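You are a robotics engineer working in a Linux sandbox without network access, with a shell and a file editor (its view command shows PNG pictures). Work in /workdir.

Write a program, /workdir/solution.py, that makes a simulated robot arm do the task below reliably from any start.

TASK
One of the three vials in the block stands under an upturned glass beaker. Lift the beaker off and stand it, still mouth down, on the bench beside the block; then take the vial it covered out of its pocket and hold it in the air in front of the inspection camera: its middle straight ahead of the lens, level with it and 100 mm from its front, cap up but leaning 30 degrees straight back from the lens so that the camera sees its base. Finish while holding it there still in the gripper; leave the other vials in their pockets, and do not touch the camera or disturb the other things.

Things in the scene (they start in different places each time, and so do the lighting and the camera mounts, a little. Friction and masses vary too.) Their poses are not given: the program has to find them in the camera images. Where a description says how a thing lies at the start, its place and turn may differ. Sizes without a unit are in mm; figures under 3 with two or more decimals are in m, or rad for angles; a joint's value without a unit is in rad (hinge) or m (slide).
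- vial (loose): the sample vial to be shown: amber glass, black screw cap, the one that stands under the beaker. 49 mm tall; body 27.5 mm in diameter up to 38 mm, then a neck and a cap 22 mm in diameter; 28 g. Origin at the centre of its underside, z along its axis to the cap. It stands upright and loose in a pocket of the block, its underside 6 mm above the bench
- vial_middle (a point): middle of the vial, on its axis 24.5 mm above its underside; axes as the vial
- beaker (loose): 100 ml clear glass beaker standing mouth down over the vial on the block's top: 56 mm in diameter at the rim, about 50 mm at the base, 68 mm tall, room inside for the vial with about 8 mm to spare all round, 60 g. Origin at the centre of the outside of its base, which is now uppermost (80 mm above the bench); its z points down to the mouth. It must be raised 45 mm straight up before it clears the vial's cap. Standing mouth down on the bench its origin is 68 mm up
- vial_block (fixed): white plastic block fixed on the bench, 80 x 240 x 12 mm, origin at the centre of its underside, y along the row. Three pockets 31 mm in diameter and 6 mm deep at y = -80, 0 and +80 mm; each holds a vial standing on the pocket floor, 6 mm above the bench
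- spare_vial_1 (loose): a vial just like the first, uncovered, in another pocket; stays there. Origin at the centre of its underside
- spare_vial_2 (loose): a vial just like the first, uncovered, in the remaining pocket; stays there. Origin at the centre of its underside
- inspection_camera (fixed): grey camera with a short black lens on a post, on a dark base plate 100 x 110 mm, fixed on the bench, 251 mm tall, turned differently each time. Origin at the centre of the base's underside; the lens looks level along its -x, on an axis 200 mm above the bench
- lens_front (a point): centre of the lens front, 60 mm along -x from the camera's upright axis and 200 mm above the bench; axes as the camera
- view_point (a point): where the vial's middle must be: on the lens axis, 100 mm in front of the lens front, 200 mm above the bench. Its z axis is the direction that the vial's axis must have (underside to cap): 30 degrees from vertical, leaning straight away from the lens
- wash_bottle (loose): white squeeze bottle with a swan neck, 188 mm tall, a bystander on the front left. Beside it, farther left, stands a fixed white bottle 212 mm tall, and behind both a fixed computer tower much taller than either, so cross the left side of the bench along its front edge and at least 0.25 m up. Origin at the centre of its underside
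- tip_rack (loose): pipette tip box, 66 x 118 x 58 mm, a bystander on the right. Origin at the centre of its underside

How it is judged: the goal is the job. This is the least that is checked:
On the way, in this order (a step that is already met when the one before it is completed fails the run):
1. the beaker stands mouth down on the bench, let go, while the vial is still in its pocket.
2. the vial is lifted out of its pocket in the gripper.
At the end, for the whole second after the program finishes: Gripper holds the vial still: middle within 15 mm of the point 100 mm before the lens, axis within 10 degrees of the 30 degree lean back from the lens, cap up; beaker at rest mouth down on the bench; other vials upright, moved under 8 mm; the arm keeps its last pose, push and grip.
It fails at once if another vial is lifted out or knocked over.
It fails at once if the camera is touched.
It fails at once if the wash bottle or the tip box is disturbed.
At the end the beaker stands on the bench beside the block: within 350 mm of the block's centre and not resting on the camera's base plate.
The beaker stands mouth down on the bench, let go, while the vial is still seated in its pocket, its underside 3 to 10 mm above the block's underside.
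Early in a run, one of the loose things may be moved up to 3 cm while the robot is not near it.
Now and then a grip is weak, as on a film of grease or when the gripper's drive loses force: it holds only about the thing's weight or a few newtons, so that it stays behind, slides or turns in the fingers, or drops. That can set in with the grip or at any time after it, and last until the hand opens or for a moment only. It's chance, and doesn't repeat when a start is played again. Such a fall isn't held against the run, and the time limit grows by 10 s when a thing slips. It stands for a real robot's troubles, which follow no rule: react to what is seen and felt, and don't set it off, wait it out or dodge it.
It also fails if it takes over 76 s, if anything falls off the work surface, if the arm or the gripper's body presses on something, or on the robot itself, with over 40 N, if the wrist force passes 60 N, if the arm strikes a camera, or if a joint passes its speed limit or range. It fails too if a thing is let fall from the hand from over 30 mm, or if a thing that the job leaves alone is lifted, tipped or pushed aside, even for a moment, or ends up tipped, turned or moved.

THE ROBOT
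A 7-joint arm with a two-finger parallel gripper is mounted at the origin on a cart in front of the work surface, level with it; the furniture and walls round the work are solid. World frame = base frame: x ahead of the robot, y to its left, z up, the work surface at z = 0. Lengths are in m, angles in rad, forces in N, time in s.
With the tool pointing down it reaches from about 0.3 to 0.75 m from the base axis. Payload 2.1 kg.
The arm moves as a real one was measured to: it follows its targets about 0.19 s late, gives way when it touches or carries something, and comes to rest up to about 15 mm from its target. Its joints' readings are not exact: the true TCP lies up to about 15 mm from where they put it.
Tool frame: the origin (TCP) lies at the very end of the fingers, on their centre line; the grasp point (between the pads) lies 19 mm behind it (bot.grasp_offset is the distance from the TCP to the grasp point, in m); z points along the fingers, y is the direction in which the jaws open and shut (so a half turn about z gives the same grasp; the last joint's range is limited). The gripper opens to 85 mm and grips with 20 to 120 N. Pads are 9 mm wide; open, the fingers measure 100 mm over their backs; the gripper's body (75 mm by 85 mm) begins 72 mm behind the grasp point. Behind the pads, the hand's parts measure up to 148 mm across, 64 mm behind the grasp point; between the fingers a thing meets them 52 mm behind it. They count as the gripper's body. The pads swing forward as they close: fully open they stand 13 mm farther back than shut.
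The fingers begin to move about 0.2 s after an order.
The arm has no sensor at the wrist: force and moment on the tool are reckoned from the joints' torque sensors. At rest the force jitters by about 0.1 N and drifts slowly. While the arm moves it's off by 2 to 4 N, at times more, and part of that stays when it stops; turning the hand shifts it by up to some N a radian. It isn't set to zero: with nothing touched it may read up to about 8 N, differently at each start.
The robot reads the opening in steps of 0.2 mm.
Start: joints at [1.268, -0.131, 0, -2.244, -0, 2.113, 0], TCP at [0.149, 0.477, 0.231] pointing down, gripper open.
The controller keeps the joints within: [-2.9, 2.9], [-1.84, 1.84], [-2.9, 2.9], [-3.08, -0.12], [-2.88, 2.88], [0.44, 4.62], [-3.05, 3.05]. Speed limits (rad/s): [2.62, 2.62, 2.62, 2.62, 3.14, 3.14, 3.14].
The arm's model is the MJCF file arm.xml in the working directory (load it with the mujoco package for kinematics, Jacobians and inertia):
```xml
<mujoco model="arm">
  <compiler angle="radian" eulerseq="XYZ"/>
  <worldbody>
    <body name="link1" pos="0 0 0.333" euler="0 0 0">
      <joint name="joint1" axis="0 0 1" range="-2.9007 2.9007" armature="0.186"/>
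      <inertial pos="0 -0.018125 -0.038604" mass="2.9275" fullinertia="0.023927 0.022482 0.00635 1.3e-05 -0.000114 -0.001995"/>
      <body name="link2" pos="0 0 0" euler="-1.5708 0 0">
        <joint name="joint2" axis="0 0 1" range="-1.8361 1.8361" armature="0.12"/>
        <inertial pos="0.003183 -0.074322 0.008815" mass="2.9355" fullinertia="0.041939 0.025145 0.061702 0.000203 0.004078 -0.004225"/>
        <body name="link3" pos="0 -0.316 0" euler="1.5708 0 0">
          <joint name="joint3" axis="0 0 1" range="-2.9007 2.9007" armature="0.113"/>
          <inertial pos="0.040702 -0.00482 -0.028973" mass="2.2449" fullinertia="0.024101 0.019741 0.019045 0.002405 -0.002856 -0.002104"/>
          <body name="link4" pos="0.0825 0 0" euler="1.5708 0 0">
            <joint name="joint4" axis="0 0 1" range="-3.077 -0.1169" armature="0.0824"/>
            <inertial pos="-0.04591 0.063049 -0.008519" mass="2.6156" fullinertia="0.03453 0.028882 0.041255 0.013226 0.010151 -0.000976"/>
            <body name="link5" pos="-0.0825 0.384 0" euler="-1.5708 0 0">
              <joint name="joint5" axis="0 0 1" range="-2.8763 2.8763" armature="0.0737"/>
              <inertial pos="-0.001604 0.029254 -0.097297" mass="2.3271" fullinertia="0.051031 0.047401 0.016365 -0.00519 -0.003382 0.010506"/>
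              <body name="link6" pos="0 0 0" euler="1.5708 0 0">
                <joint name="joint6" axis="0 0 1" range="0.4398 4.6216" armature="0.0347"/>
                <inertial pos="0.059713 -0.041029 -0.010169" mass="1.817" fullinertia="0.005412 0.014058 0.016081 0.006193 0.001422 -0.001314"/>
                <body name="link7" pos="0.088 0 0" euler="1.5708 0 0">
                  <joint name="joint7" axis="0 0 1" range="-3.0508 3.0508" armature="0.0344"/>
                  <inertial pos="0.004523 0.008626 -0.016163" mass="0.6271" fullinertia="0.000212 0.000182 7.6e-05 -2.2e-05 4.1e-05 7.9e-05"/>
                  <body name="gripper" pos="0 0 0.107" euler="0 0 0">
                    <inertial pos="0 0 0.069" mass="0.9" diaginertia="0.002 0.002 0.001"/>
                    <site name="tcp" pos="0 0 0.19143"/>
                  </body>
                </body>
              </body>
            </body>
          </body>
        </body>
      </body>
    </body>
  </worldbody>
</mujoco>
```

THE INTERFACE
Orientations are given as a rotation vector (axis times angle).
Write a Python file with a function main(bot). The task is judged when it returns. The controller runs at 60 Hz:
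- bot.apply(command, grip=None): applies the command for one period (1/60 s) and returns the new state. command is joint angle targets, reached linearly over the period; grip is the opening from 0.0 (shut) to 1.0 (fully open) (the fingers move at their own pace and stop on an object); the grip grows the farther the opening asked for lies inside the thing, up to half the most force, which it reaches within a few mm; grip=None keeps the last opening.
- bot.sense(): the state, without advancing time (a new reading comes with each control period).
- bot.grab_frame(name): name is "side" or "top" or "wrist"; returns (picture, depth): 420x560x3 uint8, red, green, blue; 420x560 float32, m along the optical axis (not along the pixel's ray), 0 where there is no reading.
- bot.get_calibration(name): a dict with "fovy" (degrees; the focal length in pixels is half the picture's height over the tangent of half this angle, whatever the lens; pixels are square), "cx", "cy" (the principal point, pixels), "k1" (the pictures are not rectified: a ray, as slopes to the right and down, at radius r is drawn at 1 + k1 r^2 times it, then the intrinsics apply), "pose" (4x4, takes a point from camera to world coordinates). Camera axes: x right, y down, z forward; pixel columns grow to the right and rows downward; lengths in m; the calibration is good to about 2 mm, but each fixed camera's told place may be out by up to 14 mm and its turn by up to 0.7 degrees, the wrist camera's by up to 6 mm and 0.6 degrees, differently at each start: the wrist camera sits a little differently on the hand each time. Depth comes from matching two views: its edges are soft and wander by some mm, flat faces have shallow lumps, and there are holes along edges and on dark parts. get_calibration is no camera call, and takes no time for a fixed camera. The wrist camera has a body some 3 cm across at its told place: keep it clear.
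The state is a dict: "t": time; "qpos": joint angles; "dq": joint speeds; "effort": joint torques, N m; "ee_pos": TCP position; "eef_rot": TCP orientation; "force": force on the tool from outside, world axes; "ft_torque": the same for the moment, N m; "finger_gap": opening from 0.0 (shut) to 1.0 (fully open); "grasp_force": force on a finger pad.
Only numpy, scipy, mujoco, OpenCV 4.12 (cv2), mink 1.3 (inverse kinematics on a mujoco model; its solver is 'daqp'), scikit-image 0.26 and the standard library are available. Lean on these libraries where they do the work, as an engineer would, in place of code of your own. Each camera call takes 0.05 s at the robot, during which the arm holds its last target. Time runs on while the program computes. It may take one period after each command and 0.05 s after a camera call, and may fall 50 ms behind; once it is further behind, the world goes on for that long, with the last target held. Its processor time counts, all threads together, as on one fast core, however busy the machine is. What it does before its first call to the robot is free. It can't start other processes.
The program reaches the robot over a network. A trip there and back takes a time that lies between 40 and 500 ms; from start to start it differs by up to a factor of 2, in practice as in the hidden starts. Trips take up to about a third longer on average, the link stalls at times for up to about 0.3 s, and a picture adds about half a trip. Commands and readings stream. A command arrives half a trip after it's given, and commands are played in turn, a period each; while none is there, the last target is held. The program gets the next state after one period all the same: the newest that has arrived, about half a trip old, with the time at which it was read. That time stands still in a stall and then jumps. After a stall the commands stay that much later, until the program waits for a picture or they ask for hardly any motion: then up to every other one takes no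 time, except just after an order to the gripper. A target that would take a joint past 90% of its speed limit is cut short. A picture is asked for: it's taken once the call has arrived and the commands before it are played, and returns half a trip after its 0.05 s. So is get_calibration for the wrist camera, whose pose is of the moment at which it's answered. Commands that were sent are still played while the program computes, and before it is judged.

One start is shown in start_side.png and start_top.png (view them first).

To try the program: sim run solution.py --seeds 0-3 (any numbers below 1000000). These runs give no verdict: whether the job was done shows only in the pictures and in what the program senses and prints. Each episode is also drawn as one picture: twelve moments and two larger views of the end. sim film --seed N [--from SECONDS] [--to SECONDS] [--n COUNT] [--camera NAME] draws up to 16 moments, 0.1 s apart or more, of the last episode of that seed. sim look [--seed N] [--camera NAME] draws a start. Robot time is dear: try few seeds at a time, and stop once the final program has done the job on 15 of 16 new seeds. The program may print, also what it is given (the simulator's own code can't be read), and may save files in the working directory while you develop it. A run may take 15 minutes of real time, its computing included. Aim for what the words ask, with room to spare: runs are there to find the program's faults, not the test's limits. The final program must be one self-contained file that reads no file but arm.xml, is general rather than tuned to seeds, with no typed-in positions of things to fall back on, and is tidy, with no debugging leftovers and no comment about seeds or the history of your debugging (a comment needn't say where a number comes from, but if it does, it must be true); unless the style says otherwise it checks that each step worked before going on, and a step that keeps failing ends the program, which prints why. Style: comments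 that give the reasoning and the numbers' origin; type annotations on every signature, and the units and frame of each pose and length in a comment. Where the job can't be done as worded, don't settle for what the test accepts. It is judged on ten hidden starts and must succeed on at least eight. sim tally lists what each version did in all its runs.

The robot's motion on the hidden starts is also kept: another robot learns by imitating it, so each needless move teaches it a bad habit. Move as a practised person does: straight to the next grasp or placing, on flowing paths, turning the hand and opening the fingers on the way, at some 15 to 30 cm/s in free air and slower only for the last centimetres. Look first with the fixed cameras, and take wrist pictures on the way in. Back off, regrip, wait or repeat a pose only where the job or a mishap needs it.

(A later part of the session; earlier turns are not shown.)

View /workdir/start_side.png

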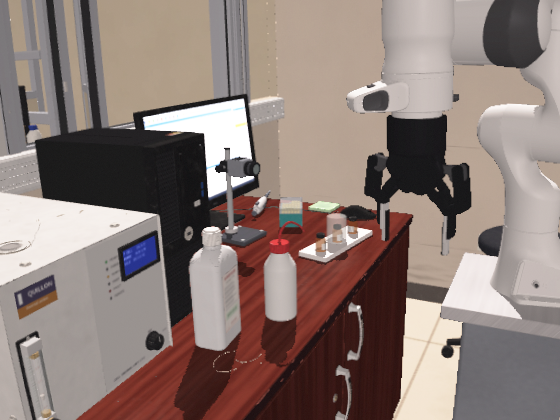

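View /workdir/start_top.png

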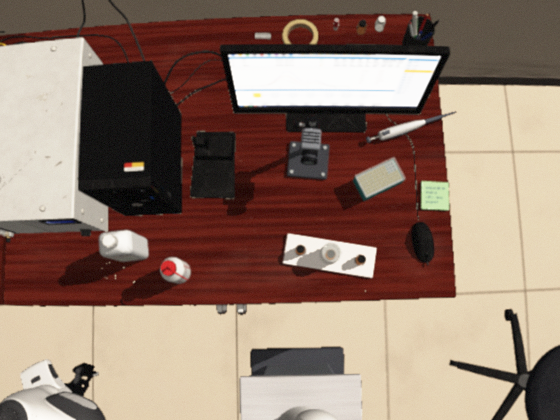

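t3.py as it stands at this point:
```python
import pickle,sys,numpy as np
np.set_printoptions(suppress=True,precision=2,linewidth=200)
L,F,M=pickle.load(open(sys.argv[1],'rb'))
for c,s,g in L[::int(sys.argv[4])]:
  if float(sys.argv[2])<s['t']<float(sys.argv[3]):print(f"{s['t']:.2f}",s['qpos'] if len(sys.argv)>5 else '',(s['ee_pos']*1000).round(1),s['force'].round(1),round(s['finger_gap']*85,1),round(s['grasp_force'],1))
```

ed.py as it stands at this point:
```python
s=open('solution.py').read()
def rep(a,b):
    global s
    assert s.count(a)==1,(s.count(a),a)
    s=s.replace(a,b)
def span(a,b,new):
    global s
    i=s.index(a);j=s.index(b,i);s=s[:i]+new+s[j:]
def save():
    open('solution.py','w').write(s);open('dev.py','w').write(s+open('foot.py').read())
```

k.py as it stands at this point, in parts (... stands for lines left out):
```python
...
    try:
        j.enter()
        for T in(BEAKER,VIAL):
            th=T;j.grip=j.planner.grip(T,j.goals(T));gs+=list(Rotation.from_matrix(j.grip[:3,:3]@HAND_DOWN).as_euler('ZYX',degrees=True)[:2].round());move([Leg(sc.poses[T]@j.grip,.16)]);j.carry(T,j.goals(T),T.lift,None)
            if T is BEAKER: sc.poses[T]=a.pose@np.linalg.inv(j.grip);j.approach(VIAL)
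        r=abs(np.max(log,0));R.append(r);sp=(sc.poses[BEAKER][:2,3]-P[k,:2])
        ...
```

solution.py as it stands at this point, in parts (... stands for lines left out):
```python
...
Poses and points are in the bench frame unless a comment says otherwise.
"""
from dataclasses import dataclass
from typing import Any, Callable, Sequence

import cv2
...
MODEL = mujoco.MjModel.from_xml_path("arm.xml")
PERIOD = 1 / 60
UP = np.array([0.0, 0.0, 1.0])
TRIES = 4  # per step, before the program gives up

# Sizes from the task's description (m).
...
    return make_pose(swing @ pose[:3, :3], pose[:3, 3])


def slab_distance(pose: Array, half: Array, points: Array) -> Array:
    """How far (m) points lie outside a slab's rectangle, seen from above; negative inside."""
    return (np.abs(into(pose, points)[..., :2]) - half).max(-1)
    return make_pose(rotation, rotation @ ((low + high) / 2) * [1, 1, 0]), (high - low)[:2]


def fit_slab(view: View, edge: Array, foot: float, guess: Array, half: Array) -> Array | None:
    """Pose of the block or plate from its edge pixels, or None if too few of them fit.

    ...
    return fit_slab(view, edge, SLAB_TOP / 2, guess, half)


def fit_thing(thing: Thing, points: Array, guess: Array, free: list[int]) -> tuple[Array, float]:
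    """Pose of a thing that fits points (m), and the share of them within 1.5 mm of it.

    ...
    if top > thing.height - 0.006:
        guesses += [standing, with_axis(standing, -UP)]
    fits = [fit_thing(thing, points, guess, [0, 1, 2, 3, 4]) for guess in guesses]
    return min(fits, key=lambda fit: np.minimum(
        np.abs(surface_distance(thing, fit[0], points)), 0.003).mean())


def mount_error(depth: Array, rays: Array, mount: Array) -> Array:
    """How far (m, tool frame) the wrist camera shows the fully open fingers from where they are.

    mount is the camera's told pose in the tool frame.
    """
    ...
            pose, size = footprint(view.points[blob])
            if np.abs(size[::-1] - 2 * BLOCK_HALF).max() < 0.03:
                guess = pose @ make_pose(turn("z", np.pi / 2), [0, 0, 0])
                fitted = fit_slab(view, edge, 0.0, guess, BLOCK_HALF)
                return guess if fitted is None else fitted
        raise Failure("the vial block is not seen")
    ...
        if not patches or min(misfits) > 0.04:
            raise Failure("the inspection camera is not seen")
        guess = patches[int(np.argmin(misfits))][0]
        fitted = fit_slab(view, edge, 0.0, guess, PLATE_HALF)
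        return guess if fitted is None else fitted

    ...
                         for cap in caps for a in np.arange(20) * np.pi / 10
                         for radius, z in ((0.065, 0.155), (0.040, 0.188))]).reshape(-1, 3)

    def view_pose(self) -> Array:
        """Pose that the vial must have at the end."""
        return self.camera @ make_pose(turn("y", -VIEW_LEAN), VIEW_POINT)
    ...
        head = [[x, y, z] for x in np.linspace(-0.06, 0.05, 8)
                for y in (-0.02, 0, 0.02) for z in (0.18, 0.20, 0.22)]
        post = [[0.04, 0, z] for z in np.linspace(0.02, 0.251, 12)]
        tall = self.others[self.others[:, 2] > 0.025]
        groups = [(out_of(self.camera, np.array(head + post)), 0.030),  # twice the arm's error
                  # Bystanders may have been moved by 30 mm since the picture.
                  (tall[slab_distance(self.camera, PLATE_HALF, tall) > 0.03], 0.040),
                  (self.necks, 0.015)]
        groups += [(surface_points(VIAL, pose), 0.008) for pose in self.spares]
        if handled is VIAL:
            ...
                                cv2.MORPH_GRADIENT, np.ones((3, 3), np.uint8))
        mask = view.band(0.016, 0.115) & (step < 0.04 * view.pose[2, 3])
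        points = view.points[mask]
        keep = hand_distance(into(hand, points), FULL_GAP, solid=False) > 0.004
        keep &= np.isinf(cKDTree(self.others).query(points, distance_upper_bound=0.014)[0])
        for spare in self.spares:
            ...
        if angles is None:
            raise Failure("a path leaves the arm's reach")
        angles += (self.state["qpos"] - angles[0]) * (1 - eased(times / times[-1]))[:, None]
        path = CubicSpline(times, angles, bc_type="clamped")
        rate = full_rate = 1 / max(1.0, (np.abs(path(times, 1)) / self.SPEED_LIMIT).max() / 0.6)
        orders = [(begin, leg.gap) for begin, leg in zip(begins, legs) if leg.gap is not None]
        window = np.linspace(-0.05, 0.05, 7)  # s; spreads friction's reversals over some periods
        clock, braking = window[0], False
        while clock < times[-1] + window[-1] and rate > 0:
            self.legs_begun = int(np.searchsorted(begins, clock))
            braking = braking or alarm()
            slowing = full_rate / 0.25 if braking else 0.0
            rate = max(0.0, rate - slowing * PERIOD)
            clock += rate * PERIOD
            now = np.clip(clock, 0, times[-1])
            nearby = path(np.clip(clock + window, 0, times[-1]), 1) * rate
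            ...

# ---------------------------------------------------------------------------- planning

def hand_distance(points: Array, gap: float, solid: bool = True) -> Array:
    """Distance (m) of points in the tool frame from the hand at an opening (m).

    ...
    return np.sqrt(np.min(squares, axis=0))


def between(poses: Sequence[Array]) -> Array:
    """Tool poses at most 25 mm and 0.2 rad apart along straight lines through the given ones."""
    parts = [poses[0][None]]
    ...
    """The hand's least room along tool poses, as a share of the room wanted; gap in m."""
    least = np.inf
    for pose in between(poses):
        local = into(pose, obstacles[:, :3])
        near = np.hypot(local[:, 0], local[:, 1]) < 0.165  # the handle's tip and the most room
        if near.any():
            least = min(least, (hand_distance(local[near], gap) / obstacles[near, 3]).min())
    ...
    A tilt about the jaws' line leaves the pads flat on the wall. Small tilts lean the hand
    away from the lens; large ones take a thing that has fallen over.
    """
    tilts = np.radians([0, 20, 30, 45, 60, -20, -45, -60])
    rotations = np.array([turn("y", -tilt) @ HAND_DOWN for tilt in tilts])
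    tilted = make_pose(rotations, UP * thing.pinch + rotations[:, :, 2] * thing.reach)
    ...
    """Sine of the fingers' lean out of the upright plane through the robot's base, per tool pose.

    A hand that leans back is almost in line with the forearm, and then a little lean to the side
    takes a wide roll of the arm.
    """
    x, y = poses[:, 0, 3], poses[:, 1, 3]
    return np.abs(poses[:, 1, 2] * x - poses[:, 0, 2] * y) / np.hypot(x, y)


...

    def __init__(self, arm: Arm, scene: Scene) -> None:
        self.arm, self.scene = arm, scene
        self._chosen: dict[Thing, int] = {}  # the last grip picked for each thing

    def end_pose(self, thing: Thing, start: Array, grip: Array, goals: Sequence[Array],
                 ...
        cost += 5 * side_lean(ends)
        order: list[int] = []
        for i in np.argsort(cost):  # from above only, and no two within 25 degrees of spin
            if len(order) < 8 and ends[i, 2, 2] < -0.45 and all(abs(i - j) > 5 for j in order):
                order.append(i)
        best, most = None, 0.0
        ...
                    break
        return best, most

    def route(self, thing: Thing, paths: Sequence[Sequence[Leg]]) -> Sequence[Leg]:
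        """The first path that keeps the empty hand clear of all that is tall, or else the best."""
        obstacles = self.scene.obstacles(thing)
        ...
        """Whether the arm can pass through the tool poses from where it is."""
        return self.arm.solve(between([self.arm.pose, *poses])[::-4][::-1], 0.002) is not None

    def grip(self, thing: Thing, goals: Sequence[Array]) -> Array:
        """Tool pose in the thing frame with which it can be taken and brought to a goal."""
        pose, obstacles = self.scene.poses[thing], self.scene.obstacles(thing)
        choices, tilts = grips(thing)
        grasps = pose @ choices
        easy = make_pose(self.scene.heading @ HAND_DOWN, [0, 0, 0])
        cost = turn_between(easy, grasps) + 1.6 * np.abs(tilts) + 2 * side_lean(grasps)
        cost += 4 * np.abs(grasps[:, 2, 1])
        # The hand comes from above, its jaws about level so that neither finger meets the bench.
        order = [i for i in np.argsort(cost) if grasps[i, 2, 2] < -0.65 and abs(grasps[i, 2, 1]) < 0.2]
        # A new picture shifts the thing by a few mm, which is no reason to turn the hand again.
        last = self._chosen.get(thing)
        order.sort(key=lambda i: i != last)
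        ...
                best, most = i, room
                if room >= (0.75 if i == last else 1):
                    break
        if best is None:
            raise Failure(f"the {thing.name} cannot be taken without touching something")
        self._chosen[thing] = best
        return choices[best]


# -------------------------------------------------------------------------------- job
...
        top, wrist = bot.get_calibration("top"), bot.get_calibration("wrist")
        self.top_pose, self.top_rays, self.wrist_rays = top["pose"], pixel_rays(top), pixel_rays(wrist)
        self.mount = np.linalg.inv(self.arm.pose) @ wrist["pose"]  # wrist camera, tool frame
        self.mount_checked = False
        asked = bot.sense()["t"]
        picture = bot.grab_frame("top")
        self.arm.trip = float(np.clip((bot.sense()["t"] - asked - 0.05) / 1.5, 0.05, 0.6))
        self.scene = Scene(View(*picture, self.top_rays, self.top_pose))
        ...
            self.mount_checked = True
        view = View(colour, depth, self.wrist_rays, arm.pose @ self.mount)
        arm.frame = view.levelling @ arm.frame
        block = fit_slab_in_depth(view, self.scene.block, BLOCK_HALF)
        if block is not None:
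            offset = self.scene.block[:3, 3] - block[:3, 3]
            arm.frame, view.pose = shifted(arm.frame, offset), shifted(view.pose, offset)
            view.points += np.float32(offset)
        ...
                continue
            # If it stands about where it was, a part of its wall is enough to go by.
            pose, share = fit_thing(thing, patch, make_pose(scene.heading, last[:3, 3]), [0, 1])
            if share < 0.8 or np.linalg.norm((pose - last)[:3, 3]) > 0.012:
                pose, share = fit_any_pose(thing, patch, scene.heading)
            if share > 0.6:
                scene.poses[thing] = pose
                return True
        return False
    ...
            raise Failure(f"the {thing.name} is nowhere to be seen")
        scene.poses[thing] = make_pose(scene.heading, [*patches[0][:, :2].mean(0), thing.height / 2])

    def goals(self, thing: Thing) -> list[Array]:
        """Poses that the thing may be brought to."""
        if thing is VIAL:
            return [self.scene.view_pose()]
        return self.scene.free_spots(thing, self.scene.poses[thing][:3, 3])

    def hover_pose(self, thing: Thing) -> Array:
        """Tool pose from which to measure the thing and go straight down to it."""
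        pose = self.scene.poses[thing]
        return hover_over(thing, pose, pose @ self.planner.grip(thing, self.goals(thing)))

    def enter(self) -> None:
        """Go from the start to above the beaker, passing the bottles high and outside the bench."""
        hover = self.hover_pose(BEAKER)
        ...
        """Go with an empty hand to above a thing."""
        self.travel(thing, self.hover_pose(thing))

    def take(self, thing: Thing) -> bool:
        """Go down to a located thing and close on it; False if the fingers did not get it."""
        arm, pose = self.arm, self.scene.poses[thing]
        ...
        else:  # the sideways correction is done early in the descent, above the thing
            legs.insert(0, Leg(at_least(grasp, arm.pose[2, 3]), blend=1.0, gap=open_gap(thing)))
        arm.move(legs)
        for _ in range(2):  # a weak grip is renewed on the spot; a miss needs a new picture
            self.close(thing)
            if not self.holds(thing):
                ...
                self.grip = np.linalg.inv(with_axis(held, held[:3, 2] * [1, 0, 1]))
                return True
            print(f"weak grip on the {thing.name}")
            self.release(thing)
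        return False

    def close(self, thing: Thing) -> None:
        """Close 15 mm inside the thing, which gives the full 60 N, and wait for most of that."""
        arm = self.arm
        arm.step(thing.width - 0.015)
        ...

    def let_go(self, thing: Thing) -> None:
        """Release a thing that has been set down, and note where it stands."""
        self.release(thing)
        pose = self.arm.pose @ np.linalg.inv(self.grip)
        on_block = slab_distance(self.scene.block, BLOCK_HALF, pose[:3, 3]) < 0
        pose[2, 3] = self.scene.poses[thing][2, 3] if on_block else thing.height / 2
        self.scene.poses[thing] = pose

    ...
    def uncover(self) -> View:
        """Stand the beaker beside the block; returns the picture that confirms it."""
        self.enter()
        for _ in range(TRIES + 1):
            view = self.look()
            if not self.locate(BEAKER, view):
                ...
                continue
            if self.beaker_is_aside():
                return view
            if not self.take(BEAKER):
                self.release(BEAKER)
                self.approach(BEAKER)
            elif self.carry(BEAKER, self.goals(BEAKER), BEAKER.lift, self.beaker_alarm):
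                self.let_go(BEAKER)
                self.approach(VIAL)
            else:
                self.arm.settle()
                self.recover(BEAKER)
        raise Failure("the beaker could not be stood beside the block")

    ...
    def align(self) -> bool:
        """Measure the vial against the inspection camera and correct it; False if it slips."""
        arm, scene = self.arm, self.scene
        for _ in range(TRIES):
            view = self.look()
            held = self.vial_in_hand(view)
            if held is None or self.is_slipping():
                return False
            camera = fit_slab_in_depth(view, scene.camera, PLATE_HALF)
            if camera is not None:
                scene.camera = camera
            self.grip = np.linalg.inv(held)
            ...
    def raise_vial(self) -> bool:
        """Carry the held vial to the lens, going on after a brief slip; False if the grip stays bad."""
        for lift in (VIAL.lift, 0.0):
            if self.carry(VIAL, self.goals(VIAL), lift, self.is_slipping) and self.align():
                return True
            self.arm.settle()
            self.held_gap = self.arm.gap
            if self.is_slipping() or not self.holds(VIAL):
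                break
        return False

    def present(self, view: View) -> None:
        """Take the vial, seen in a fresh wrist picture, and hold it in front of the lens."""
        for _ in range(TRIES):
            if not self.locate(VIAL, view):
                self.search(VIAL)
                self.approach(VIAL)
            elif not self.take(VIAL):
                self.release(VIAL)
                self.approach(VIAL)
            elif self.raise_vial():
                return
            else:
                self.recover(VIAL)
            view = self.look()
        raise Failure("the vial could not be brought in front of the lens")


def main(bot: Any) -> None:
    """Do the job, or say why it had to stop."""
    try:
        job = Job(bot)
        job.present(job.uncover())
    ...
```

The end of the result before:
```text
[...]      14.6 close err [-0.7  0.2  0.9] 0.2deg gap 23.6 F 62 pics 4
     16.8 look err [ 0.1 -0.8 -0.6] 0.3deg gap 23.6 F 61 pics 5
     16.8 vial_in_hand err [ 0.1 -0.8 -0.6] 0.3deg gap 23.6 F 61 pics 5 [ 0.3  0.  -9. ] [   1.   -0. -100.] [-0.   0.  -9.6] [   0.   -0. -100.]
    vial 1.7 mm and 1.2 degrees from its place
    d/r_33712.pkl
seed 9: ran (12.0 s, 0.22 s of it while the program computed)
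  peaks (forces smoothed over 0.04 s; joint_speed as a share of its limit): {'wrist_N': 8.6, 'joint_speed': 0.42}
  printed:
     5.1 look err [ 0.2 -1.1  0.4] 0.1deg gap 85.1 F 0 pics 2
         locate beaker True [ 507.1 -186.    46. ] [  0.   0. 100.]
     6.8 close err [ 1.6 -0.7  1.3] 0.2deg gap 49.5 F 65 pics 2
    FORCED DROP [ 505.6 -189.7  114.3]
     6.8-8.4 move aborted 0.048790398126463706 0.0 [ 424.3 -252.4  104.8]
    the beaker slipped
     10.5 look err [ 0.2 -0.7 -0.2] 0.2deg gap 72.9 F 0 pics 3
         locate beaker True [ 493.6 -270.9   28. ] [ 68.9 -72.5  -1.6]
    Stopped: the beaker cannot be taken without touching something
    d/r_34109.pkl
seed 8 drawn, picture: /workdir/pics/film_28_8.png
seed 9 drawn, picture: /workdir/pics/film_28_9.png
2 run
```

```bash
cd /workdir; cat > v7.py <<'E'
import pickle,sys,cv2,numpy as np
T=[]
for a in sys.argv[1:]:
    f,i=a.split(':');T.append((255*(pickle.load(open(f'd/r_{f}.pkl','rb'))[1][int(i)][1][...,::-1]/255)**.7).astype('u1'))
while len(T)%3:T.append(T[0]*0)
cv2.imwrite('a.png',np.vstack([np.hstack(T[i:i+3]) for i in range(0,len(T),3)]))
E
python v7.py 33880:4 33880:5 33880:6 36206:4 33699:3 33699:4 33699:5 33699:8 34109:2; mkdir -p keep; cp d/r_* keep/; python t3.py d/r_33699.pkl 22 44 60 q
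```

View /workdir/a.png

View /workdir/pics/film_26_14.png

```text
23.05 [ 0.42  0.44 -0.16 -2.01  2.13  2.98  1.18] [689.9 139.2  98.1] [2.4 1.  0.3] 49.5 0.0
24.04 [ 0.41  0.44 -0.16 -2.01  2.13  2.98  1.17] [689.9 138.9  98. ] [2.4 1.2 0.3] 49.5 0.0
25.04 [ 0.4   0.44 -0.15 -2.01  2.12  2.98  1.13] [690.2 138.6  97.7] [2.3 1.7 0.5] 49.5 0.0
26.05 [ 0.37  0.44 -0.13 -2.01  2.11  2.97  1.02] [691.2 138.6  97. ] [0.9 2.  0.2] 49.5 0.0
27.04 [ 0.33  0.44 -0.08 -2.01  2.06  2.96  0.85] [691.8 138.7  95.7] [0.7 1.1 0.9] 49.5 0.0
28.04 [ 0.26  0.44 -0.02 -2.01  1.97  2.94  0.63] [692.3 138.8  94.9] [0.8 1.1 1.1] 49.5 0.0
29.04 [ 0.18  0.44  0.05 -2.02  1.83  2.94  0.4 ] [692.7 139.   94.2] [2.1 1.9 0.9] 49.5 0.0
30.04 [ 0.1   0.44  0.13 -2.03  1.66  2.94  0.18] [692.5 139.2  94.4] [1.2 1.5 1.4] 49.5 0.0
31.05 [ 0.01  0.44  0.22 -2.04  1.43  2.96 -0.03] [692.2 139.5  95.6] [1.9 2.2 1.3] 49.5 0.0
32.05 [-0.09  0.45  0.33 -2.06  1.17  3.   -0.18] [692.4 139.7  95.4] [ 2.   2.5 -0. ] 49.5 0.0
33.05 [-0.49  0.54  0.67 -2.16  0.19  3.13  0.27] [693.3 139.1  93.6] [ 1.6  1.7 -1.9] 49.5 0.0
34.05 [-0.34  0.49  0.55 -2.14  0.39  3.1  -0.14] [693.6 140.7  94. ] [ 0.2  0.3 -0.3] 49.5 0.0
35.05 [-0.27  0.47  0.48 -2.13  0.4   3.09 -0.31] [694.  141.1  94.5] [ 2.2  0.3 -1.2] 49.5 0.0
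36.02 [-0.24  0.47  0.45 -2.13  0.38  3.09 -0.4 ] [694.4 141.5  94.8] [ 1.3 -0.  -0.9] 49.5 0.0
37.04 [-0.27  0.5   0.47 -2.14  0.23  3.12 -0.34] [694.9 141.   83.1] [2.3 1.6 0.4] 49.5 0.0
38.03 [-0.29  0.62  0.45 -2.12 -0.01  3.21 -0.17] [694.7 140.5  39.1] [2.4 1.9 0.7] 49.5 0.0
39.05 [-0.27  0.68  0.42 -2.1  -0.09  3.25 -0.12] [695.2 140.7  12.9] [-0.2 -0.1  2.7] 49.5 1.1
40.04 [-0.27  0.68  0.42 -2.1  -0.09  3.25 -0.12] [695.3 143.6  14.5] [2.  0.9 0.2] 22.9 59.0
41.05 [-0.07  0.39  0.29 -2.12  0.53  3.01 -0.55] [693.8 141.3 117.6] [ 1.9  3.3 -1.7] 22.9 58.9
42.05 [ 0.19  0.25 -0.07 -2.08 -0.46  2.57 -0.18] [656.1  38.2 151.6] [ 2.7  2.6 -0.2] 22.9 58.9
43.02 [ 0.23  0.18 -0.07 -2.22 -1.3   2.16 -0.21] [605.3 -97.9 194.1] [ 1.   0.4 -0.6] 22.9 58.9
```

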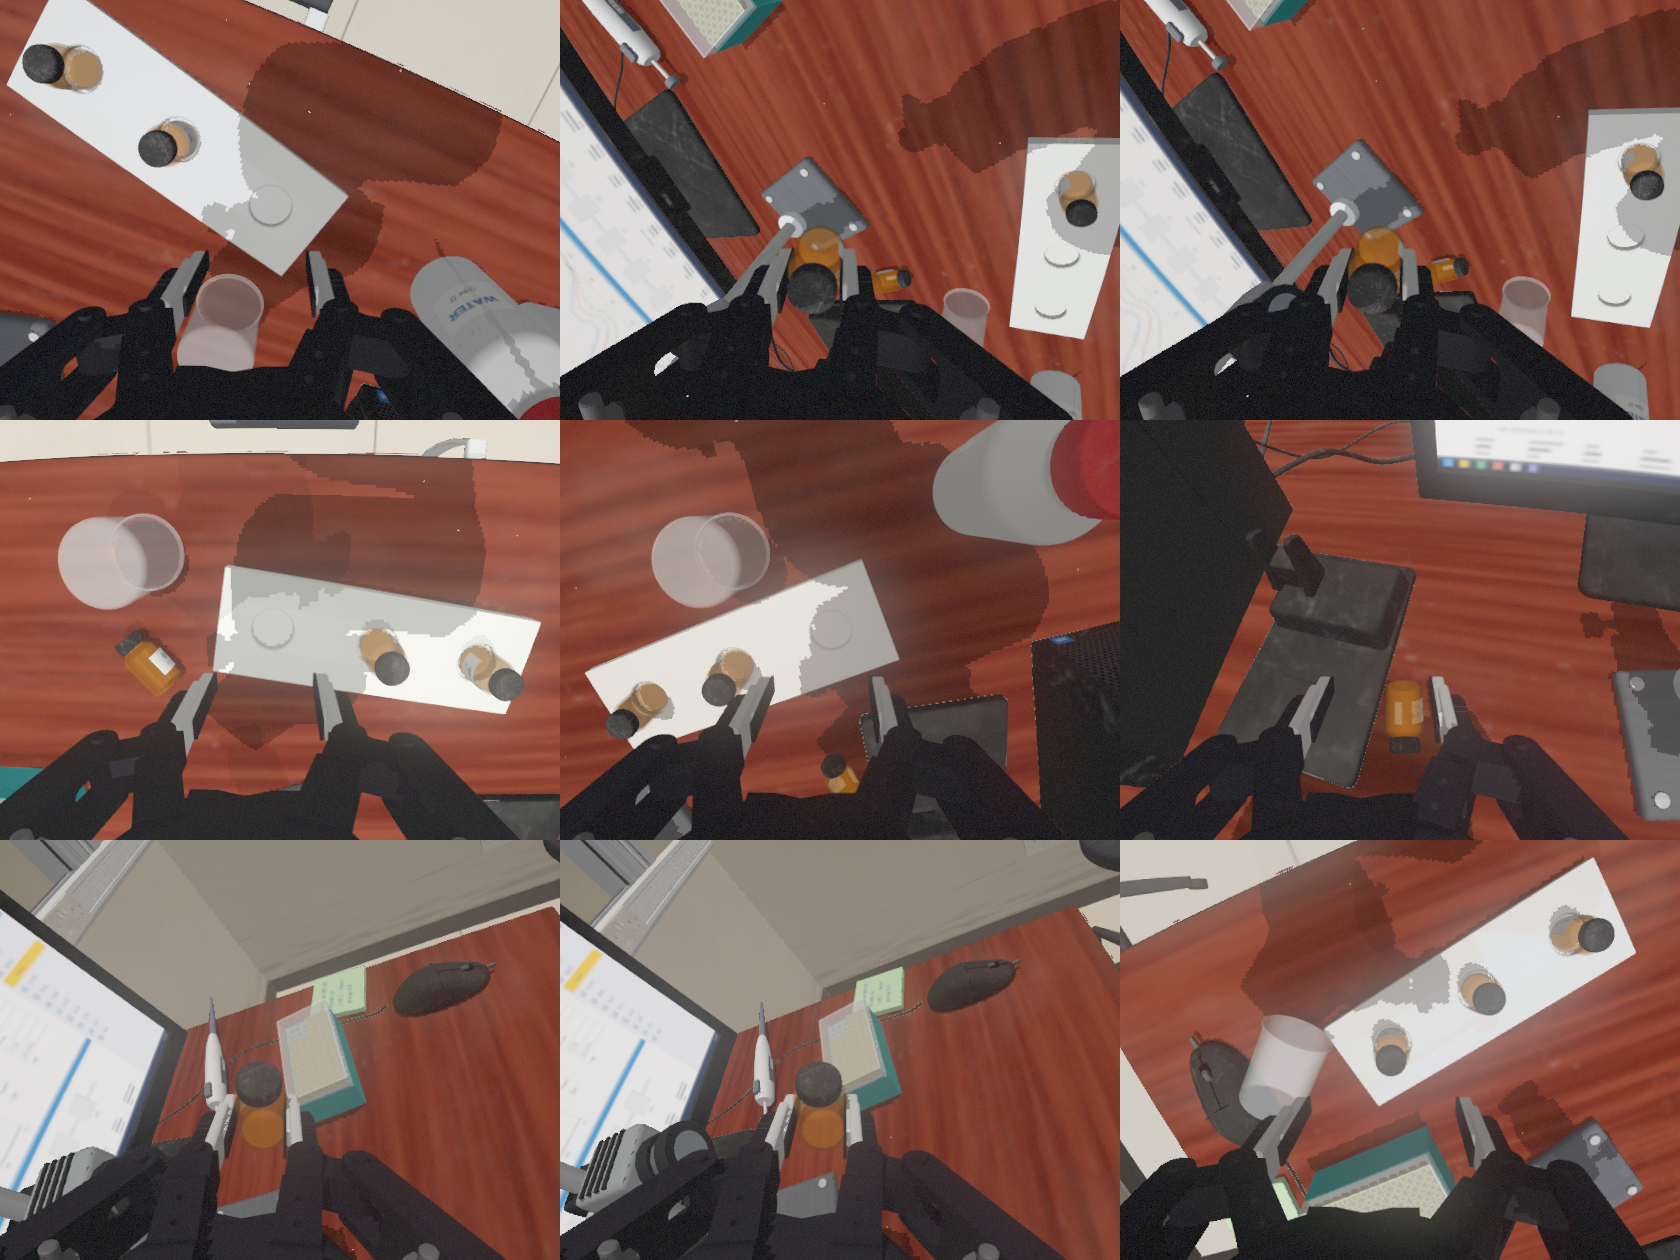

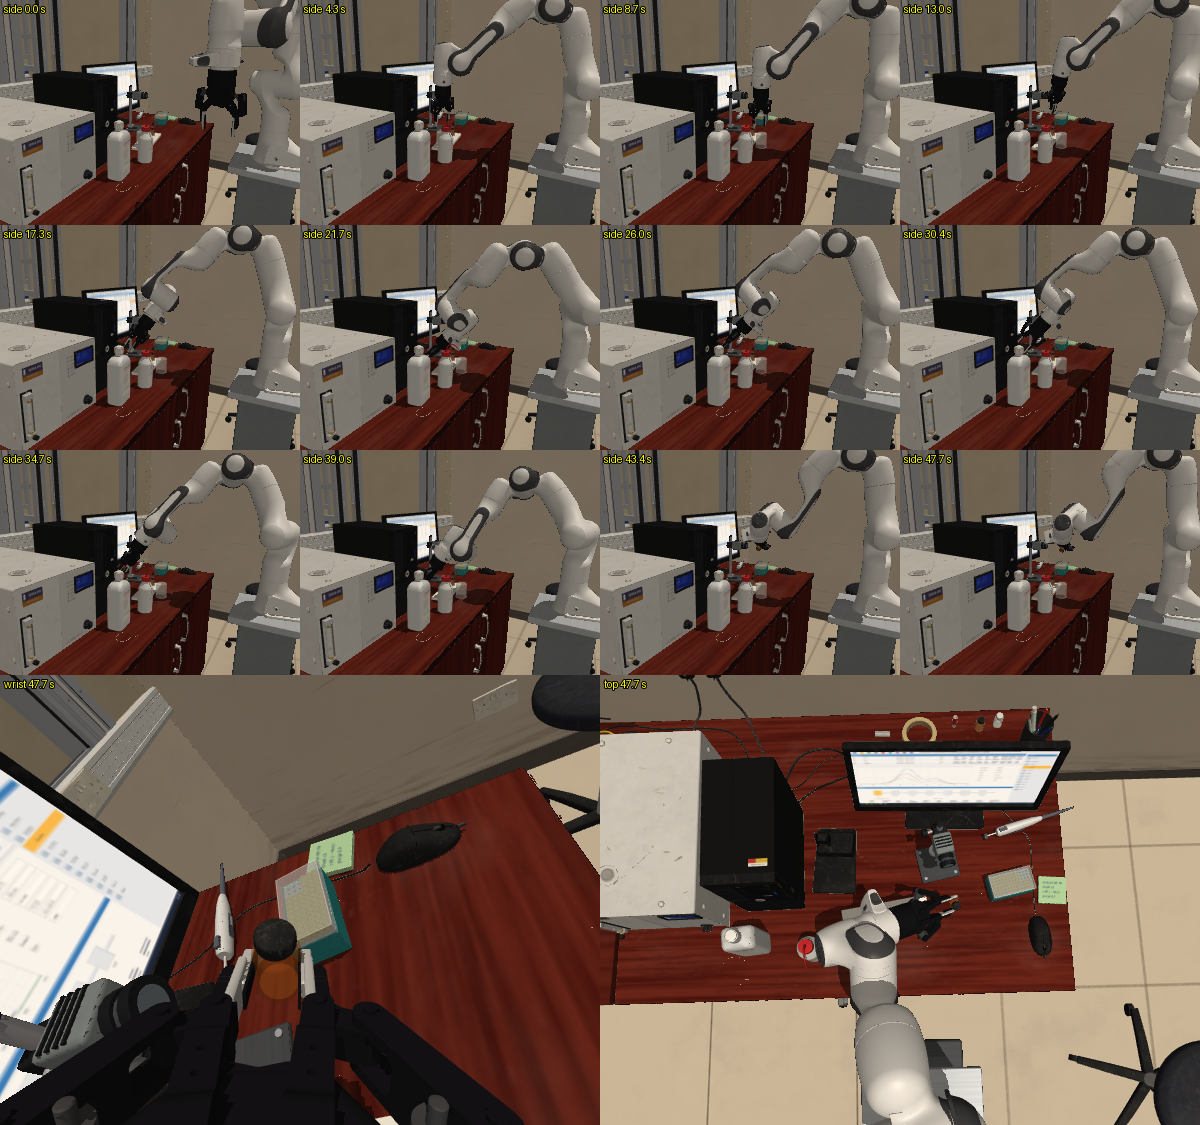

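```bash
cd /workdir; cat > rp.py <<'E'
import pickle,sys,time
import solution
from solution import *
np.set_printoptions(suppress=True,precision=1,linewidth=200)
class Bot:
    def __init__(s,f): s.L,s.F,_=pickle.load(open(f,'rb'));s.i=0
    def sense(s): return s.F[s.i][4]
    def apply(s,c,g=None): return s.sense()
    def get_calibration(s,n): return next(f[3] for f in s.F if f[0]==n)
    def grab_frame(s,n): return s.F[s.i][1:3]
def replay(f,upto=99,say=True):
    b=Bot(f)
    if len(b.F)<2: return
    j=Job(b);out=[]
    for i in range(1,min(upto+1,len(b.F))):
        if b.F[i][0]!='wrist':continue
        b.i=i;j.arm.state=b.sense();p=j.arm.pose;v=j.look();out.append((j.arm.pose-p)[:3,3]*1000)
        if p[2,3]>.17:
            c=fit_slab_in_depth(v,j.scene.camera,PLATE_HALF);out.append('plate '+str(None if c is None else np.r_[(c-j.scene.camera)[:2,3]*1000,np.degrees(turn_between(c,j.scene.camera))]))
    if say:print(f[-9:-4],*out)
    return j,v
if __name__=='__main__':
    for f in sys.argv[1:]: replay(f)
E
OPENBLAS_NUM_THREADS=1 python rp.py keep/*
```

```text
33001 [-13.  -10.1  -5.7] [ 0.4 -0.8  0.1] [-1.3 -2.9 -2.2] plate [-2.   2.1  0.7]
33498 [-24.1   0.9  -2.9] [ 0.2 -0.2  0.2] [ 0.3  0.6 -0.8] plate [-0.7  3.8  1.5]
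33699 [-9.5 15.7 -5.5] [ 0.3 -0.3  0.4] [ 0.  -0.1 -0. ] [-31.4  15.    2.1] [2.9 0.5 0.5] plate [-7.1 24.2  2.6] [ 0.2 -0.  -0.1] plate [-16.5  21.4   1.4] [ 0.   0.  -0.1] plate [-21.1  20.3   2.1] [ 0.1  0.  -0.1] plate [-28.7  19.7   1. ]
33712 [-7.3 -5.8 -2.9] [-0.1 -0.2 -0.1] [0.2 0.1 0. ] [ 0.  -0.6 -0.3] plate [-0.2  2.   0.9]
33842 [-6.8  2.5 -4.4] [-0.1 -0.1 -0.1] [ 0.3 -0.5  0.1] [-1.1 -0.9 -0.7] plate [-0.5 -0.   0.5]
33880 [-5.4 11.9 -2.3] [ 0.8 -0.2  0.1] [-0.1 -0.2  0. ] [-0.   0.1 -0. ] [-1.5  4.   2.3] plate [-1.3  0.3  0.3] [-0.1 -0.4 -0.4] plate [-0.9  0.7  0.2]
34109 [ 9.9 11.9 -4.3] [0.2 0.2 0. ]
34148 [-16.1  -0.5  -3.3] [ 0.1 -0.9 -0. ] [0.1 1.9 0.2] plate [-1.  -1.5  1. ]
34266 [-7.5 -1.2 -3.5] [ 0.3 -0.8 -0.1] [-1.2 -1.7 -0.6] plate [0.3 1.6 0.3]
35094 [ 4.9  8.4 -3.5] [ 0.4 -0.2 -0. ] [-1.   0.5 -0.8] plate [-0.1  0.1  1.1] [ 0.2 -0.2  1.2] [-0.3  0.2 -1.3] plate [-0.1  0.   1.3]
35697 [-2.4  2.7 -2.9] [ 0.8 -0.4 -0. ] [-1.   1.3  0.9] plate [-0.4  0.1  0.1]
35766 [-16.4  22.4  -2.6] [ 0.6 -0.2  0.5] [-1.9 -2.2 -1.5] plate [-0.6  1.9  0.2] [-0.1 -0.  -0. ] plate [-0.5  2.   0.1]
36149 [-17.1   8.7  -1.7] [ 0.7 -0.4  0.2] [-2.7 -1.3 -1.3] plate [-1.   3.8  0.6] [ 0.3 -0.1 -0.1] plate [-1.2  4.2  1.2]
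36206 [ 7.9 12.6 -3.5] [ 0.1  0.1 -0.1] [ 0.  -0.9  0.1] [-0.   0.1 -0. ]
36526 [-6.2 -9.6 -5.2] [-0.  -1.4 -0.1] [-3.6  0.9  2.9] plate [-6.3  0.2  0.3]
36778 [ 0.4  5.4 -3.4] [ 0.  -0.8  0. ] [-1.6  1.4 -0.4] plate [-0.2  2.1  0.6]
```

```bash
cd /workdir; cat > e5.py <<'E'
from ed import *
span("def fit_slab(view","def fit_thing(",'''def fit_slab(view: View, edge: Array, foot: float, guess: Array, half: Array,
             doubt: float) -> Array | None:
    """Pose of the block or plate from its edge pixels, within doubt (m) of the guessed pose.

    An edge pixel's ray meets a near side at the height foot (m), or grazes the top of a far
    side; whichever crossing lies farther in is the one on the outline. The result is None
    unless 40 mm of outline are seen in both directions, since one edge does not fix a place.
    """
    low, top = (into(guess, view.on_plane(edge, height))[:, :2] for height in (foot, SLAB_TOP))
    near = np.abs((np.abs(low) - half).max(1)) < doubt + 0.008
    crossings = np.stack([thinned(low[near], 250), thinned(top[near], 250)])
    if near.sum() < 40:
        return None

    def beyond(p: Array) -> Array:
        """Distance (m) past the sides for a shift, a turn and the even widening by blur."""
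        return np.abs((crossings - p[:2]) @ turn("z", p[2])[:2, :2]) - half - p[3]

    # Trying all shifts first keeps the fine fit from locking on to a wrong edge.
    shifts = np.arange(-doubt, doubt + 0.001, 0.003)
    past = np.float32(np.abs(crossings - shifts[:, None, None, None]) - half)
    misses = np.maximum(past[:, None, ..., 0], past[None, ..., 1]).min(2)
    scores = np.minimum(np.abs(misses), 0.005).sum(2)
    found = np.append(shifts[list(np.unravel_index(scores.argmin(), scores.shape))], [0, 0])
    for scale in (0.003, 0.001):
        found = least_squares(  # the repeated term holds the widening small if only one side shows
            lambda p: np.append(beyond(p).max(2).min(0), np.full(20, p[3])), found + 1e-4,
            x_scale=[1, 1, 10, 1], loss="cauchy", f_scale=scale, ftol=1e-4, gtol=None).x
    past = beyond(found)
    fitting = np.abs(past.max(2).min(0)) < 0.0025
    seen = [len(np.unique(crossings[0, fitting & (past[0].argmax(1) == side), 1 - side] // 0.005))
            for side in (0, 1)]
    if min(seen) < 8 or np.abs(found[:2]).max() > doubt:
        return None
    return guess @ make_pose(turn("z", found[2]), [*found[:2], 0])


def fit_slab_in_depth(view: View, guess: Array, half: Array, doubt: float) -> Array | None:
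    """As fit_slab for a wrist picture, from the pixels half way up the slab's sides."""
    edge = view.band(0.004, 0.008) & ~grown(view.height > 0.02, 4)
    return fit_slab(view, edge, SLAB_TOP / 2, guess, half, doubt)


''')
rep("guess, BLOCK_HALF)","guess, BLOCK_HALF, 0.012)");rep("guess, PLATE_HALF)","guess, PLATE_HALF, 0.018)")
rep("scene.camera, PLATE_HALF)\n            if","scene.camera, PLATE_HALF, 0.018)\n            if")
rep("""        block = fit_slab_in_depth(view, self.scene.block, BLOCK_HALF)
        if block is not None:
""","""        block = fit_slab_in_depth(view, self.scene.block, BLOCK_HALF, self.doubt)
        if block is not None:
            self.doubt = 0.015  # from now on only the arm's error can change
""")
rep("        self.mount_checked = False\n","        self.mount_checked = False\n        self.doubt = 0.045  # how far (m) the top camera and the arm may disagree\n")
# local time stretch
span("        path = CubicSpline(times","        orders = ",'''        # Where a joint would pass half its speed limit, that part of the path is taken slower.
        need = (np.abs(np.diff(angles, axis=0)) / self.SPEED_LIMIT).max(1) / (0.5 * times[1])
        stretch = ndimage.gaussian_filter1d(ndimage.maximum_filter1d(np.maximum(need, 1), 5), 1.2)
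        planned, times = times, np.append(0, np.cumsum(stretch) * times[1])
        begins = np.interp(begins, planned, times)
        path = CubicSpline(times, angles, bc_type="clamped")
''')
rep("clock, braking = window[0], False","clock, rate, braking = window[0], 1.0, False")
rep("""            slowing = full_rate / 0.25 if braking else 0.0
            rate = max(0.0, rate - slowing * PERIOD)
""","""            if braking:
                rate = max(0.0, rate - PERIOD / 0.25)
""")
# hand model and bench
span("def hand_distance(","def between(",'''# Lowest and highest corners (m, tool frame). Gripper and camera are sized from the description,
# the wrist and its handle from the side camera's depth picture.
HAND_BOXES = np.float32([
    [[-0.020, -0.074, -0.125], [0.020, 0.074, -0.058]],  # knuckles
    [[-0.038, -0.043, -0.190], [0.038, 0.043, -0.091]],  # body
    [[-0.100, -0.032, -0.190], [-0.064, 0.004, -0.154]],  # wrist camera
    [[-0.050, -0.050, -0.340], [0.050, 0.050, -0.185]],  # wrist
    [[0.000, 0.000, -0.240], [0.085, 0.085, -0.185]]])  # handle


def hand_distance(points: Array, gap: float) -> Array:
    """Distance (m) of points (m, tool frame) from the hand at an opening (m)."""
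    span = gap / 2 + 0.012
    fingers = np.float32([[-0.010, -span, -0.060], [0.010, span, 0.0]])
    x, y, z = np.ascontiguousarray(points.T, np.float32)
    squares = [sum((v - np.clip(v, a, b)) ** 2 for v, a, b in zip((x, y, z), low, high))
               for low, high in (fingers, *HAND_BOXES)]
    return np.sqrt(np.min(squares, axis=0))


''')
rep(", FULL_GAP, solid=False)",", FULL_GAP)")
rep("        local = into(pose, obstacles[:, :3])\n","""        lowest = pose[2, 3] + (HAND_BOXES * pose[2, :3]).min(1).sum(1).min()
        least = min(least, lowest / 0.025)  # only the fingers go nearer to the bench
        local = into(pose, obstacles[:, :3])
""")
rep("        tall = self.others[","""        rim = [[x, y, SLAB_TOP] for x in np.linspace(-0.04, 0.04, 5)
               for y in np.linspace(-0.12, 0.12, 17)]
        tall = self.others[""")
rep("(self.necks, 0.015)]","(self.necks, 0.015), (out_of(self.block, np.array(rim)), 0.003)]")
s_=None
rep("[0, 20, 30, 45, 60, -20, -45, -60]","[0, 20, 30, 45, 60, 90, 135, -20, -45, -60, -90, -135]")
rep('''    takes a wide roll of the arm.
''','''    takes a wide roll of the arm. More than 0.2 is no worse, so it is cut off there.
''')
rep("return np.abs(poses[:, 1, 2] * x - poses[:, 0, 2] * y) / np.hypot(x, y)","return np.minimum(np.abs(poses[:, 1, 2] * x - poses[:, 0, 2] * y) / np.hypot(x, y), 0.2)")
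rep("ends[i, 2, 2] < -0.45","ends[i, 2, 2] < -0.4")
span("    def grip(self, thing","        easy = make_pose",'''    def goal_sets(self, thing: Thing) -> Iterator[list[Array]]:
        """Poses to bring the thing to next, in sets, the preferred set first."""
        scene, pose = self.scene, self.scene.poses[thing]
        if thing is VIAL and is_upright(pose):
            yield [scene.view_pose()]
        spots = scene.free_spots(thing, pose[:3, 3])
        yield spots
        if not is_upright(pose):
            # Standing a fallen thing up takes room for a hand leaning over its top end. Where
            # there is none, it is first laid down in the open with that end pointing sideways.
            yield [shifted(spot @ make_pose(turn("x", angle), [0, 0, 0]),
                           UP * (thing.width - thing.height) / 2)
                   for spot in spots[1:] for angle in (np.pi / 2, -np.pi / 2)]

    def grasp(self, thing: Thing) -> tuple[Array, list[Array]]:
        """Tool pose in which to take the thing, and the goals that it can then be brought to."""
        for goals in self.goal_sets(thing):
            grasp = self._grasp_for(thing, goals) if goals else None
            if grasp is not None:
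                return grasp, goals
        raise Failure(f"the {thing.name} cannot be taken without touching something")

    def _grasp_for(self, thing: Thing, goals: Sequence[Array]) -> Array | None:
        """The best tool pose in which to take the thing to one of the goals, if any is clear."""
        pose, obstacles = self.scene.poses[thing], self.scene.obstacles(thing)
        choices, tilts = grips(thing)
        grasps = pose @ choices
        grasps[:, 2, 3] = np.maximum(grasps[:, 2, 3], 0.008)  # fingertips stay off the bench
''')
span("        order = [i for i in np.argsort(cost) if grasps","        # A new picture",'''        usable = (grasps[:, 2, 2] < -0.65) & (np.abs(grasps[:, 2, 1]) < 0.2)
        usable &= ((goals[0] @ SPINS)[:, 2, :3] @ choices[:, :3, 2].T).min(0) < -0.45  # and ends so
        order = [i for i in np.argsort(cost) if usable[i]]
''')
span("        if best is None:\n            raise Failure(f\"the {thing.name} cannot","\n\n# ----",'''        self._chosen[thing] = best
        return None if best is None else grasps[best]
''')
rep("dict[Thing, int] = {}","dict[Thing, int | None] = {}")
rep("    def route(self",'''    def forget(self, thing: Thing) -> None:
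        """Choose the next grip afresh, because the thing has been moved."""
        self._chosen[thing] = None

    def route(self''')
rep("Any, Callable, Sequence","Any, Callable, Iterator, Sequence")
rep("def slab_distance(",'''def is_upright(pose: Array) -> bool:
    """Whether a thing at this pose stands or leans (up to 37 degrees), as opposed to lying."""
    return bool(pose[2, 2] > 0.8)


def slab_distance(''')
# level spin of a lying thing
span("    return min(fits, key=lambda fit: np.minimum(","\n\ndef mount_error",'''    pose, share = min(fits, key=lambda fit: np.minimum(
        np.abs(surface_distance(thing, fit[0], points)), 0.003).mean())
    if abs(pose[2, 2]) < 0.99:  # spin it so that its y is level: the jaws can then be so too
        level = np.cross(UP, pose[:3, 2]) / np.linalg.norm(pose[:2, 2])
        pose[:3, :2] = np.column_stack([np.cross(level, pose[:3, 2]), level])
    return pose, share
''')
rep("if share < 0.8 or np.linalg","if share < 0.8 or not is_upright(last) or np.linalg")
rep("            if share > 0.6:\n","            if share > 0.6 and not (thing is VIAL and scene.is_spare(pose)):\n")
rep("    def view_pose(self)",'''    def is_spare(self, pose: Array) -> bool:
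        """Whether a vial seen at this pose stands within half a pitch of another pocket."""
        return is_upright(pose) and any(np.linalg.norm((pose - spare)[:2, 3]) < 0.04
                                        for spare in self.spares)

    def view_pose(self)''')
span("    def goals(self","    def enter(",'''    def hover_pose(self, thing: Thing) -> Array:
        """Tool pose from which to measure the thing and go straight down to it."""
        return hover_over(thing, self.scene.poses[thing], self.planner.grasp(thing)[0])

''')
span("    def take(self","        for _ in range(2):  # a weak",'''    def take(self, thing: Thing, grasp: Array) -> bool:
        """Go down to a tool pose and close on the thing.

        False if it has to be measured again first; the open hand is then above it.
        """
        arm, pose = self.arm, self.scene.poses[thing]
        if np.linalg.norm((grasp - arm.pose)[:2, 3]) > 0.05 or turn_between(grasp, arm.pose) > 0.2:
            self.approach(thing)
            return False
        # The sideways correction is made early in the descent, while still above the thing.
        arm.move([Leg(at_least(grasp, arm.pose[2, 3]), blend=1.0, gap=open_gap(thing)),
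                  Leg(grasp, 0.16)])
        self.planner.forget(thing)
''')
rep("""            self.release(thing)
        return False
""","""            self.release(thing)
        self.release(thing)
        self.approach(thing)
        return False
""")
span("            if not self.take(BEAKER):","                self.let_go(BEAKER)",'''            grasp, goals = self.planner.grasp(BEAKER)
            if not self.take(BEAKER, grasp):
                continue
            if self.carry(BEAKER, goals, BEAKER.lift, self.beaker_alarm):
''')
rep("self.carry(VIAL, self.goals(VIAL), lift,","self.carry(VIAL, [self.scene.view_pose()], lift,")
span("    def present(self","\n\ndef main",'''    def present(self, view: View) -> None:
        """Take the vial, seen in a fresh wrist picture, and hold it in front of the lens."""
        for attempt in range(LOOKS):
            if not self.locate(VIAL, self.look() if attempt else view):
                self.search(VIAL)
                self.approach(VIAL)
                continue
            grasp, goals = self.planner.grasp(VIAL)
            if not self.take(VIAL, grasp):
                continue
            if goals[0][2, 3] > VIAL.height:
                if self.raise_vial():
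                    return
            elif self.carry(VIAL, goals, BEAKER.lift, lambda: not self.holds(VIAL)):
                self.let_go(VIAL)  # a fallen vial is put right first, and then taken as usual
                self.approach(VIAL)
                continue
            self.recover(VIAL)
        raise Failure("the vial could not be brought in front of the lens")
''')
rep("range(TRIES + 1)","range(LOOKS)");rep("for _ in range(TRIES):","for _ in range(4):")
rep("TRIES = 4  # per step, before the program gives up","LOOKS = 9  # at each thing before giving up; one is the rule, a fall takes up to five more")
rep("                self.arm.settle()\n                self.recover(BEAKER)","                self.recover(BEAKER)")
rep("""slipped")
""","""slipped")
        arm.wait(1.0, arm.is_still)
""")
save()
E
python e5.py; sed -i 's/PLATE_HALF);out/PLATE_HALF,.018);out/' rp.py; export OPENBLAS_NUM_THREADS=1; python rp.py keep/*
sed -i 's/j.grip=j.planner.grip(T,j.goals(T))/g,go=j.planner.grasp(T);j.grip=np.linalg.inv(sc.poses[T])@g/; s/j.carry(T,j.goals(T)/j.carry(T,go/' k.py; python k.py | grep -A4 -E "FAIL|^\[\["
cat > t5.py <<'E'
from rp import *
for f,i,T in(('36206',4,VIAL),('33699',5,VIAL),('34109',2,BEAKER),('33880',4,VIAL)):
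    j,v=replay(f'keep/r_{f}.pkl',i,False)
    if T is VIAL: j.scene.poses[BEAKER]=make_pose(np.eye(3),{'36206':[.4237,-.0849,.034],'33699':[.4725,.1186,.034],'33880':[.5617,.188,.034]}[f])
    t=time.process_time();print(f,j.locate(T,v),j.scene.poses[T][:3,2:].T*1000)
    try:
        g,go=j.planner.grasp(T);e,r=j.planner.end_pose(T,g,np.linalg.inv(j.scene.poses[T])@g,go,.075);print(g[:3,2:].T*1000,go[0][:3,2:].T*1000,e[:3,2:].T*1000,r)
    except Failure as e:print(e)
    print(time.process_time()-t)
E
python t5.py
```

```text
33001 [-13.1 -10.1  -5.7] [ 0.4 -0.7  0.1] [-1.3 -3.1 -2.2] plate [-1.9  2.1  0.7]
33498 [-24.1   0.9  -2.9] [ 0.2 -0.2  0.2] [-0.8 -1.1 -0.8] plate [-2.   2.1  1.8]
33699 [-9.5 15.8 -5.5] [ 0.3 -0.3  0.4] [ 0.  -0.1 -0. ] [-1.4  0.6  2.1] [2.9 0.5 0.5] plate None [ 0.2 -0.  -0.1] plate None [ 0.   0.  -0.1] plate None [ 0.1  0.  -0.1] plate None
33712 [-7.3 -5.8 -2.9] [-0.1 -0.2 -0.1] [0.2 0.  0. ] [ 0.1 -0.5 -0.3] plate [0.1 2.  0.9]
33842 [-6.8  2.5 -4.4] [-0.1 -0.2 -0.1] [ 0.3 -0.4  0.1] [-1.1 -0.8 -0.7] plate [-0.4 -0.   0.7]
33880 [-5.4 11.9 -2.3] [ 0.8 -0.2  0.1] [-0.1 -0.2  0. ] [-0.  -0.1 -0. ] [-1.5  4.2  2.3] plate [-1.2  0.4  0.4] [-0.2 -0.5 -0.4] plate [-0.9  0.8  0.3]
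34109 [ 9.9 12.  -4.3] [0.2 0.1 0. ]
34148 [-16.1  -0.6  -3.3] [ 0.1 -0.8 -0. ] [-0.5 -0.3  0.2] plate [-1.5 -3.7  1. ]
34266 [-7.5 -1.2 -3.5] [ 0.3 -0.8 -0.1] [-1.2 -1.7 -0.6] plate [0.5 1.5 0.3]
35094 [ 4.9  8.4 -3.5] [ 0.5 -0.2 -0. ] [-0.9  0.6 -0.8] plate [0.1 0.1 1. ] [ 0.3 -0.4  1.2] [-0.4  0.5 -1.3] plate [0.  0.2 1.2]
35697 [-2.4  2.7 -2.9] [ 0.8 -0.4 -0. ] [-1.   1.3  0.9] plate [ 0.8 -0.4  0.4]
35766 [-16.4  22.4  -2.6] [ 0.6 -0.2  0.5] [-2.  -2.2 -1.5] plate [-0.6  2.   0.2] [-0.1  0.  -0. ] plate [-0.5  2.2  0.1]
36149 [-17.    8.7  -1.7] [ 0.7 -0.5  0.2] [-2.6 -1.3 -1.3] plate [-0.8  3.8  0.6] [ 0.2 -0.1 -0.1] plate [-1.   4.2  1.2]
36206 [ 7.9 12.6 -3.5] [ 0.1  0.1 -0.1] [ 0.  -0.9  0.1] [ 0.   0.1 -0. ]
36526 [-6.3 -9.7 -5.2] [ 0.1 -1.3 -0.1] [2.4 1.4 2.9] plate [-0.2  0.6  0.3]
36778 [ 0.4  5.4 -3.4] [ 0.1 -0.7  0. ] [-1.6  1.4 -0.4] plate [-0.2  2.1  0.7]
[[0.3  0.01 0.05 2.54 0.93 0.76]
 [0.42 0.08 0.41 2.7  1.77 2.16]
 [0.58 0.16 0.68 2.9  2.71 2.59]
 [1.59 0.73 2.4  2.98 2.87 2.67]]
36206 True [[-758.7 -651.1  -23.4]
 [ 506.3  -86.1   12.3]]
[[  17.7   15.2 -999.7]
 [ 506.5  -85.9    8. ]] [[  16.5 -999.9    0. ]
 [ 508.3 -127.1   13.8]] [[   -0.     -0.  -1000. ]
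 [  548.3  -107.      9.5]] 1.2048701755702496
0.1701514409999999
33699 False [[   0.     0.  1000. ]
 [ 543.2  177.1   30.5]]
[[   -0.     -0.  -1000. ]
 [  543.2   177.1    20. ]] [[-488.4 -107.2  866. ]
 [ 552.2  -83.   200. ]] [[ 488.4  107.2 -866. ]
 [ 557.4  -81.8  190.9]] 1.2815391023953757
0.07803119999999986
34109 True [[ 689.1 -724.5  -15.8]
 [ 493.5 -270.9   28. ]]
the beaker cannot be taken without touching something
0.126992757
33880 False [[   0.     0.  1000. ]
 [ 467.8  188.3   30.5]]
[[    0.     -0.  -1000. ]
 [  467.8   188.3    20. ]] [[-479.  -143.3  866. ]
 [ 548.5  -37.   200. ]] [[ 479.   143.3 -866. ]
 [ 553.6  -35.5  190.9]] 1.4392408542335033
0.028693982000000062
```

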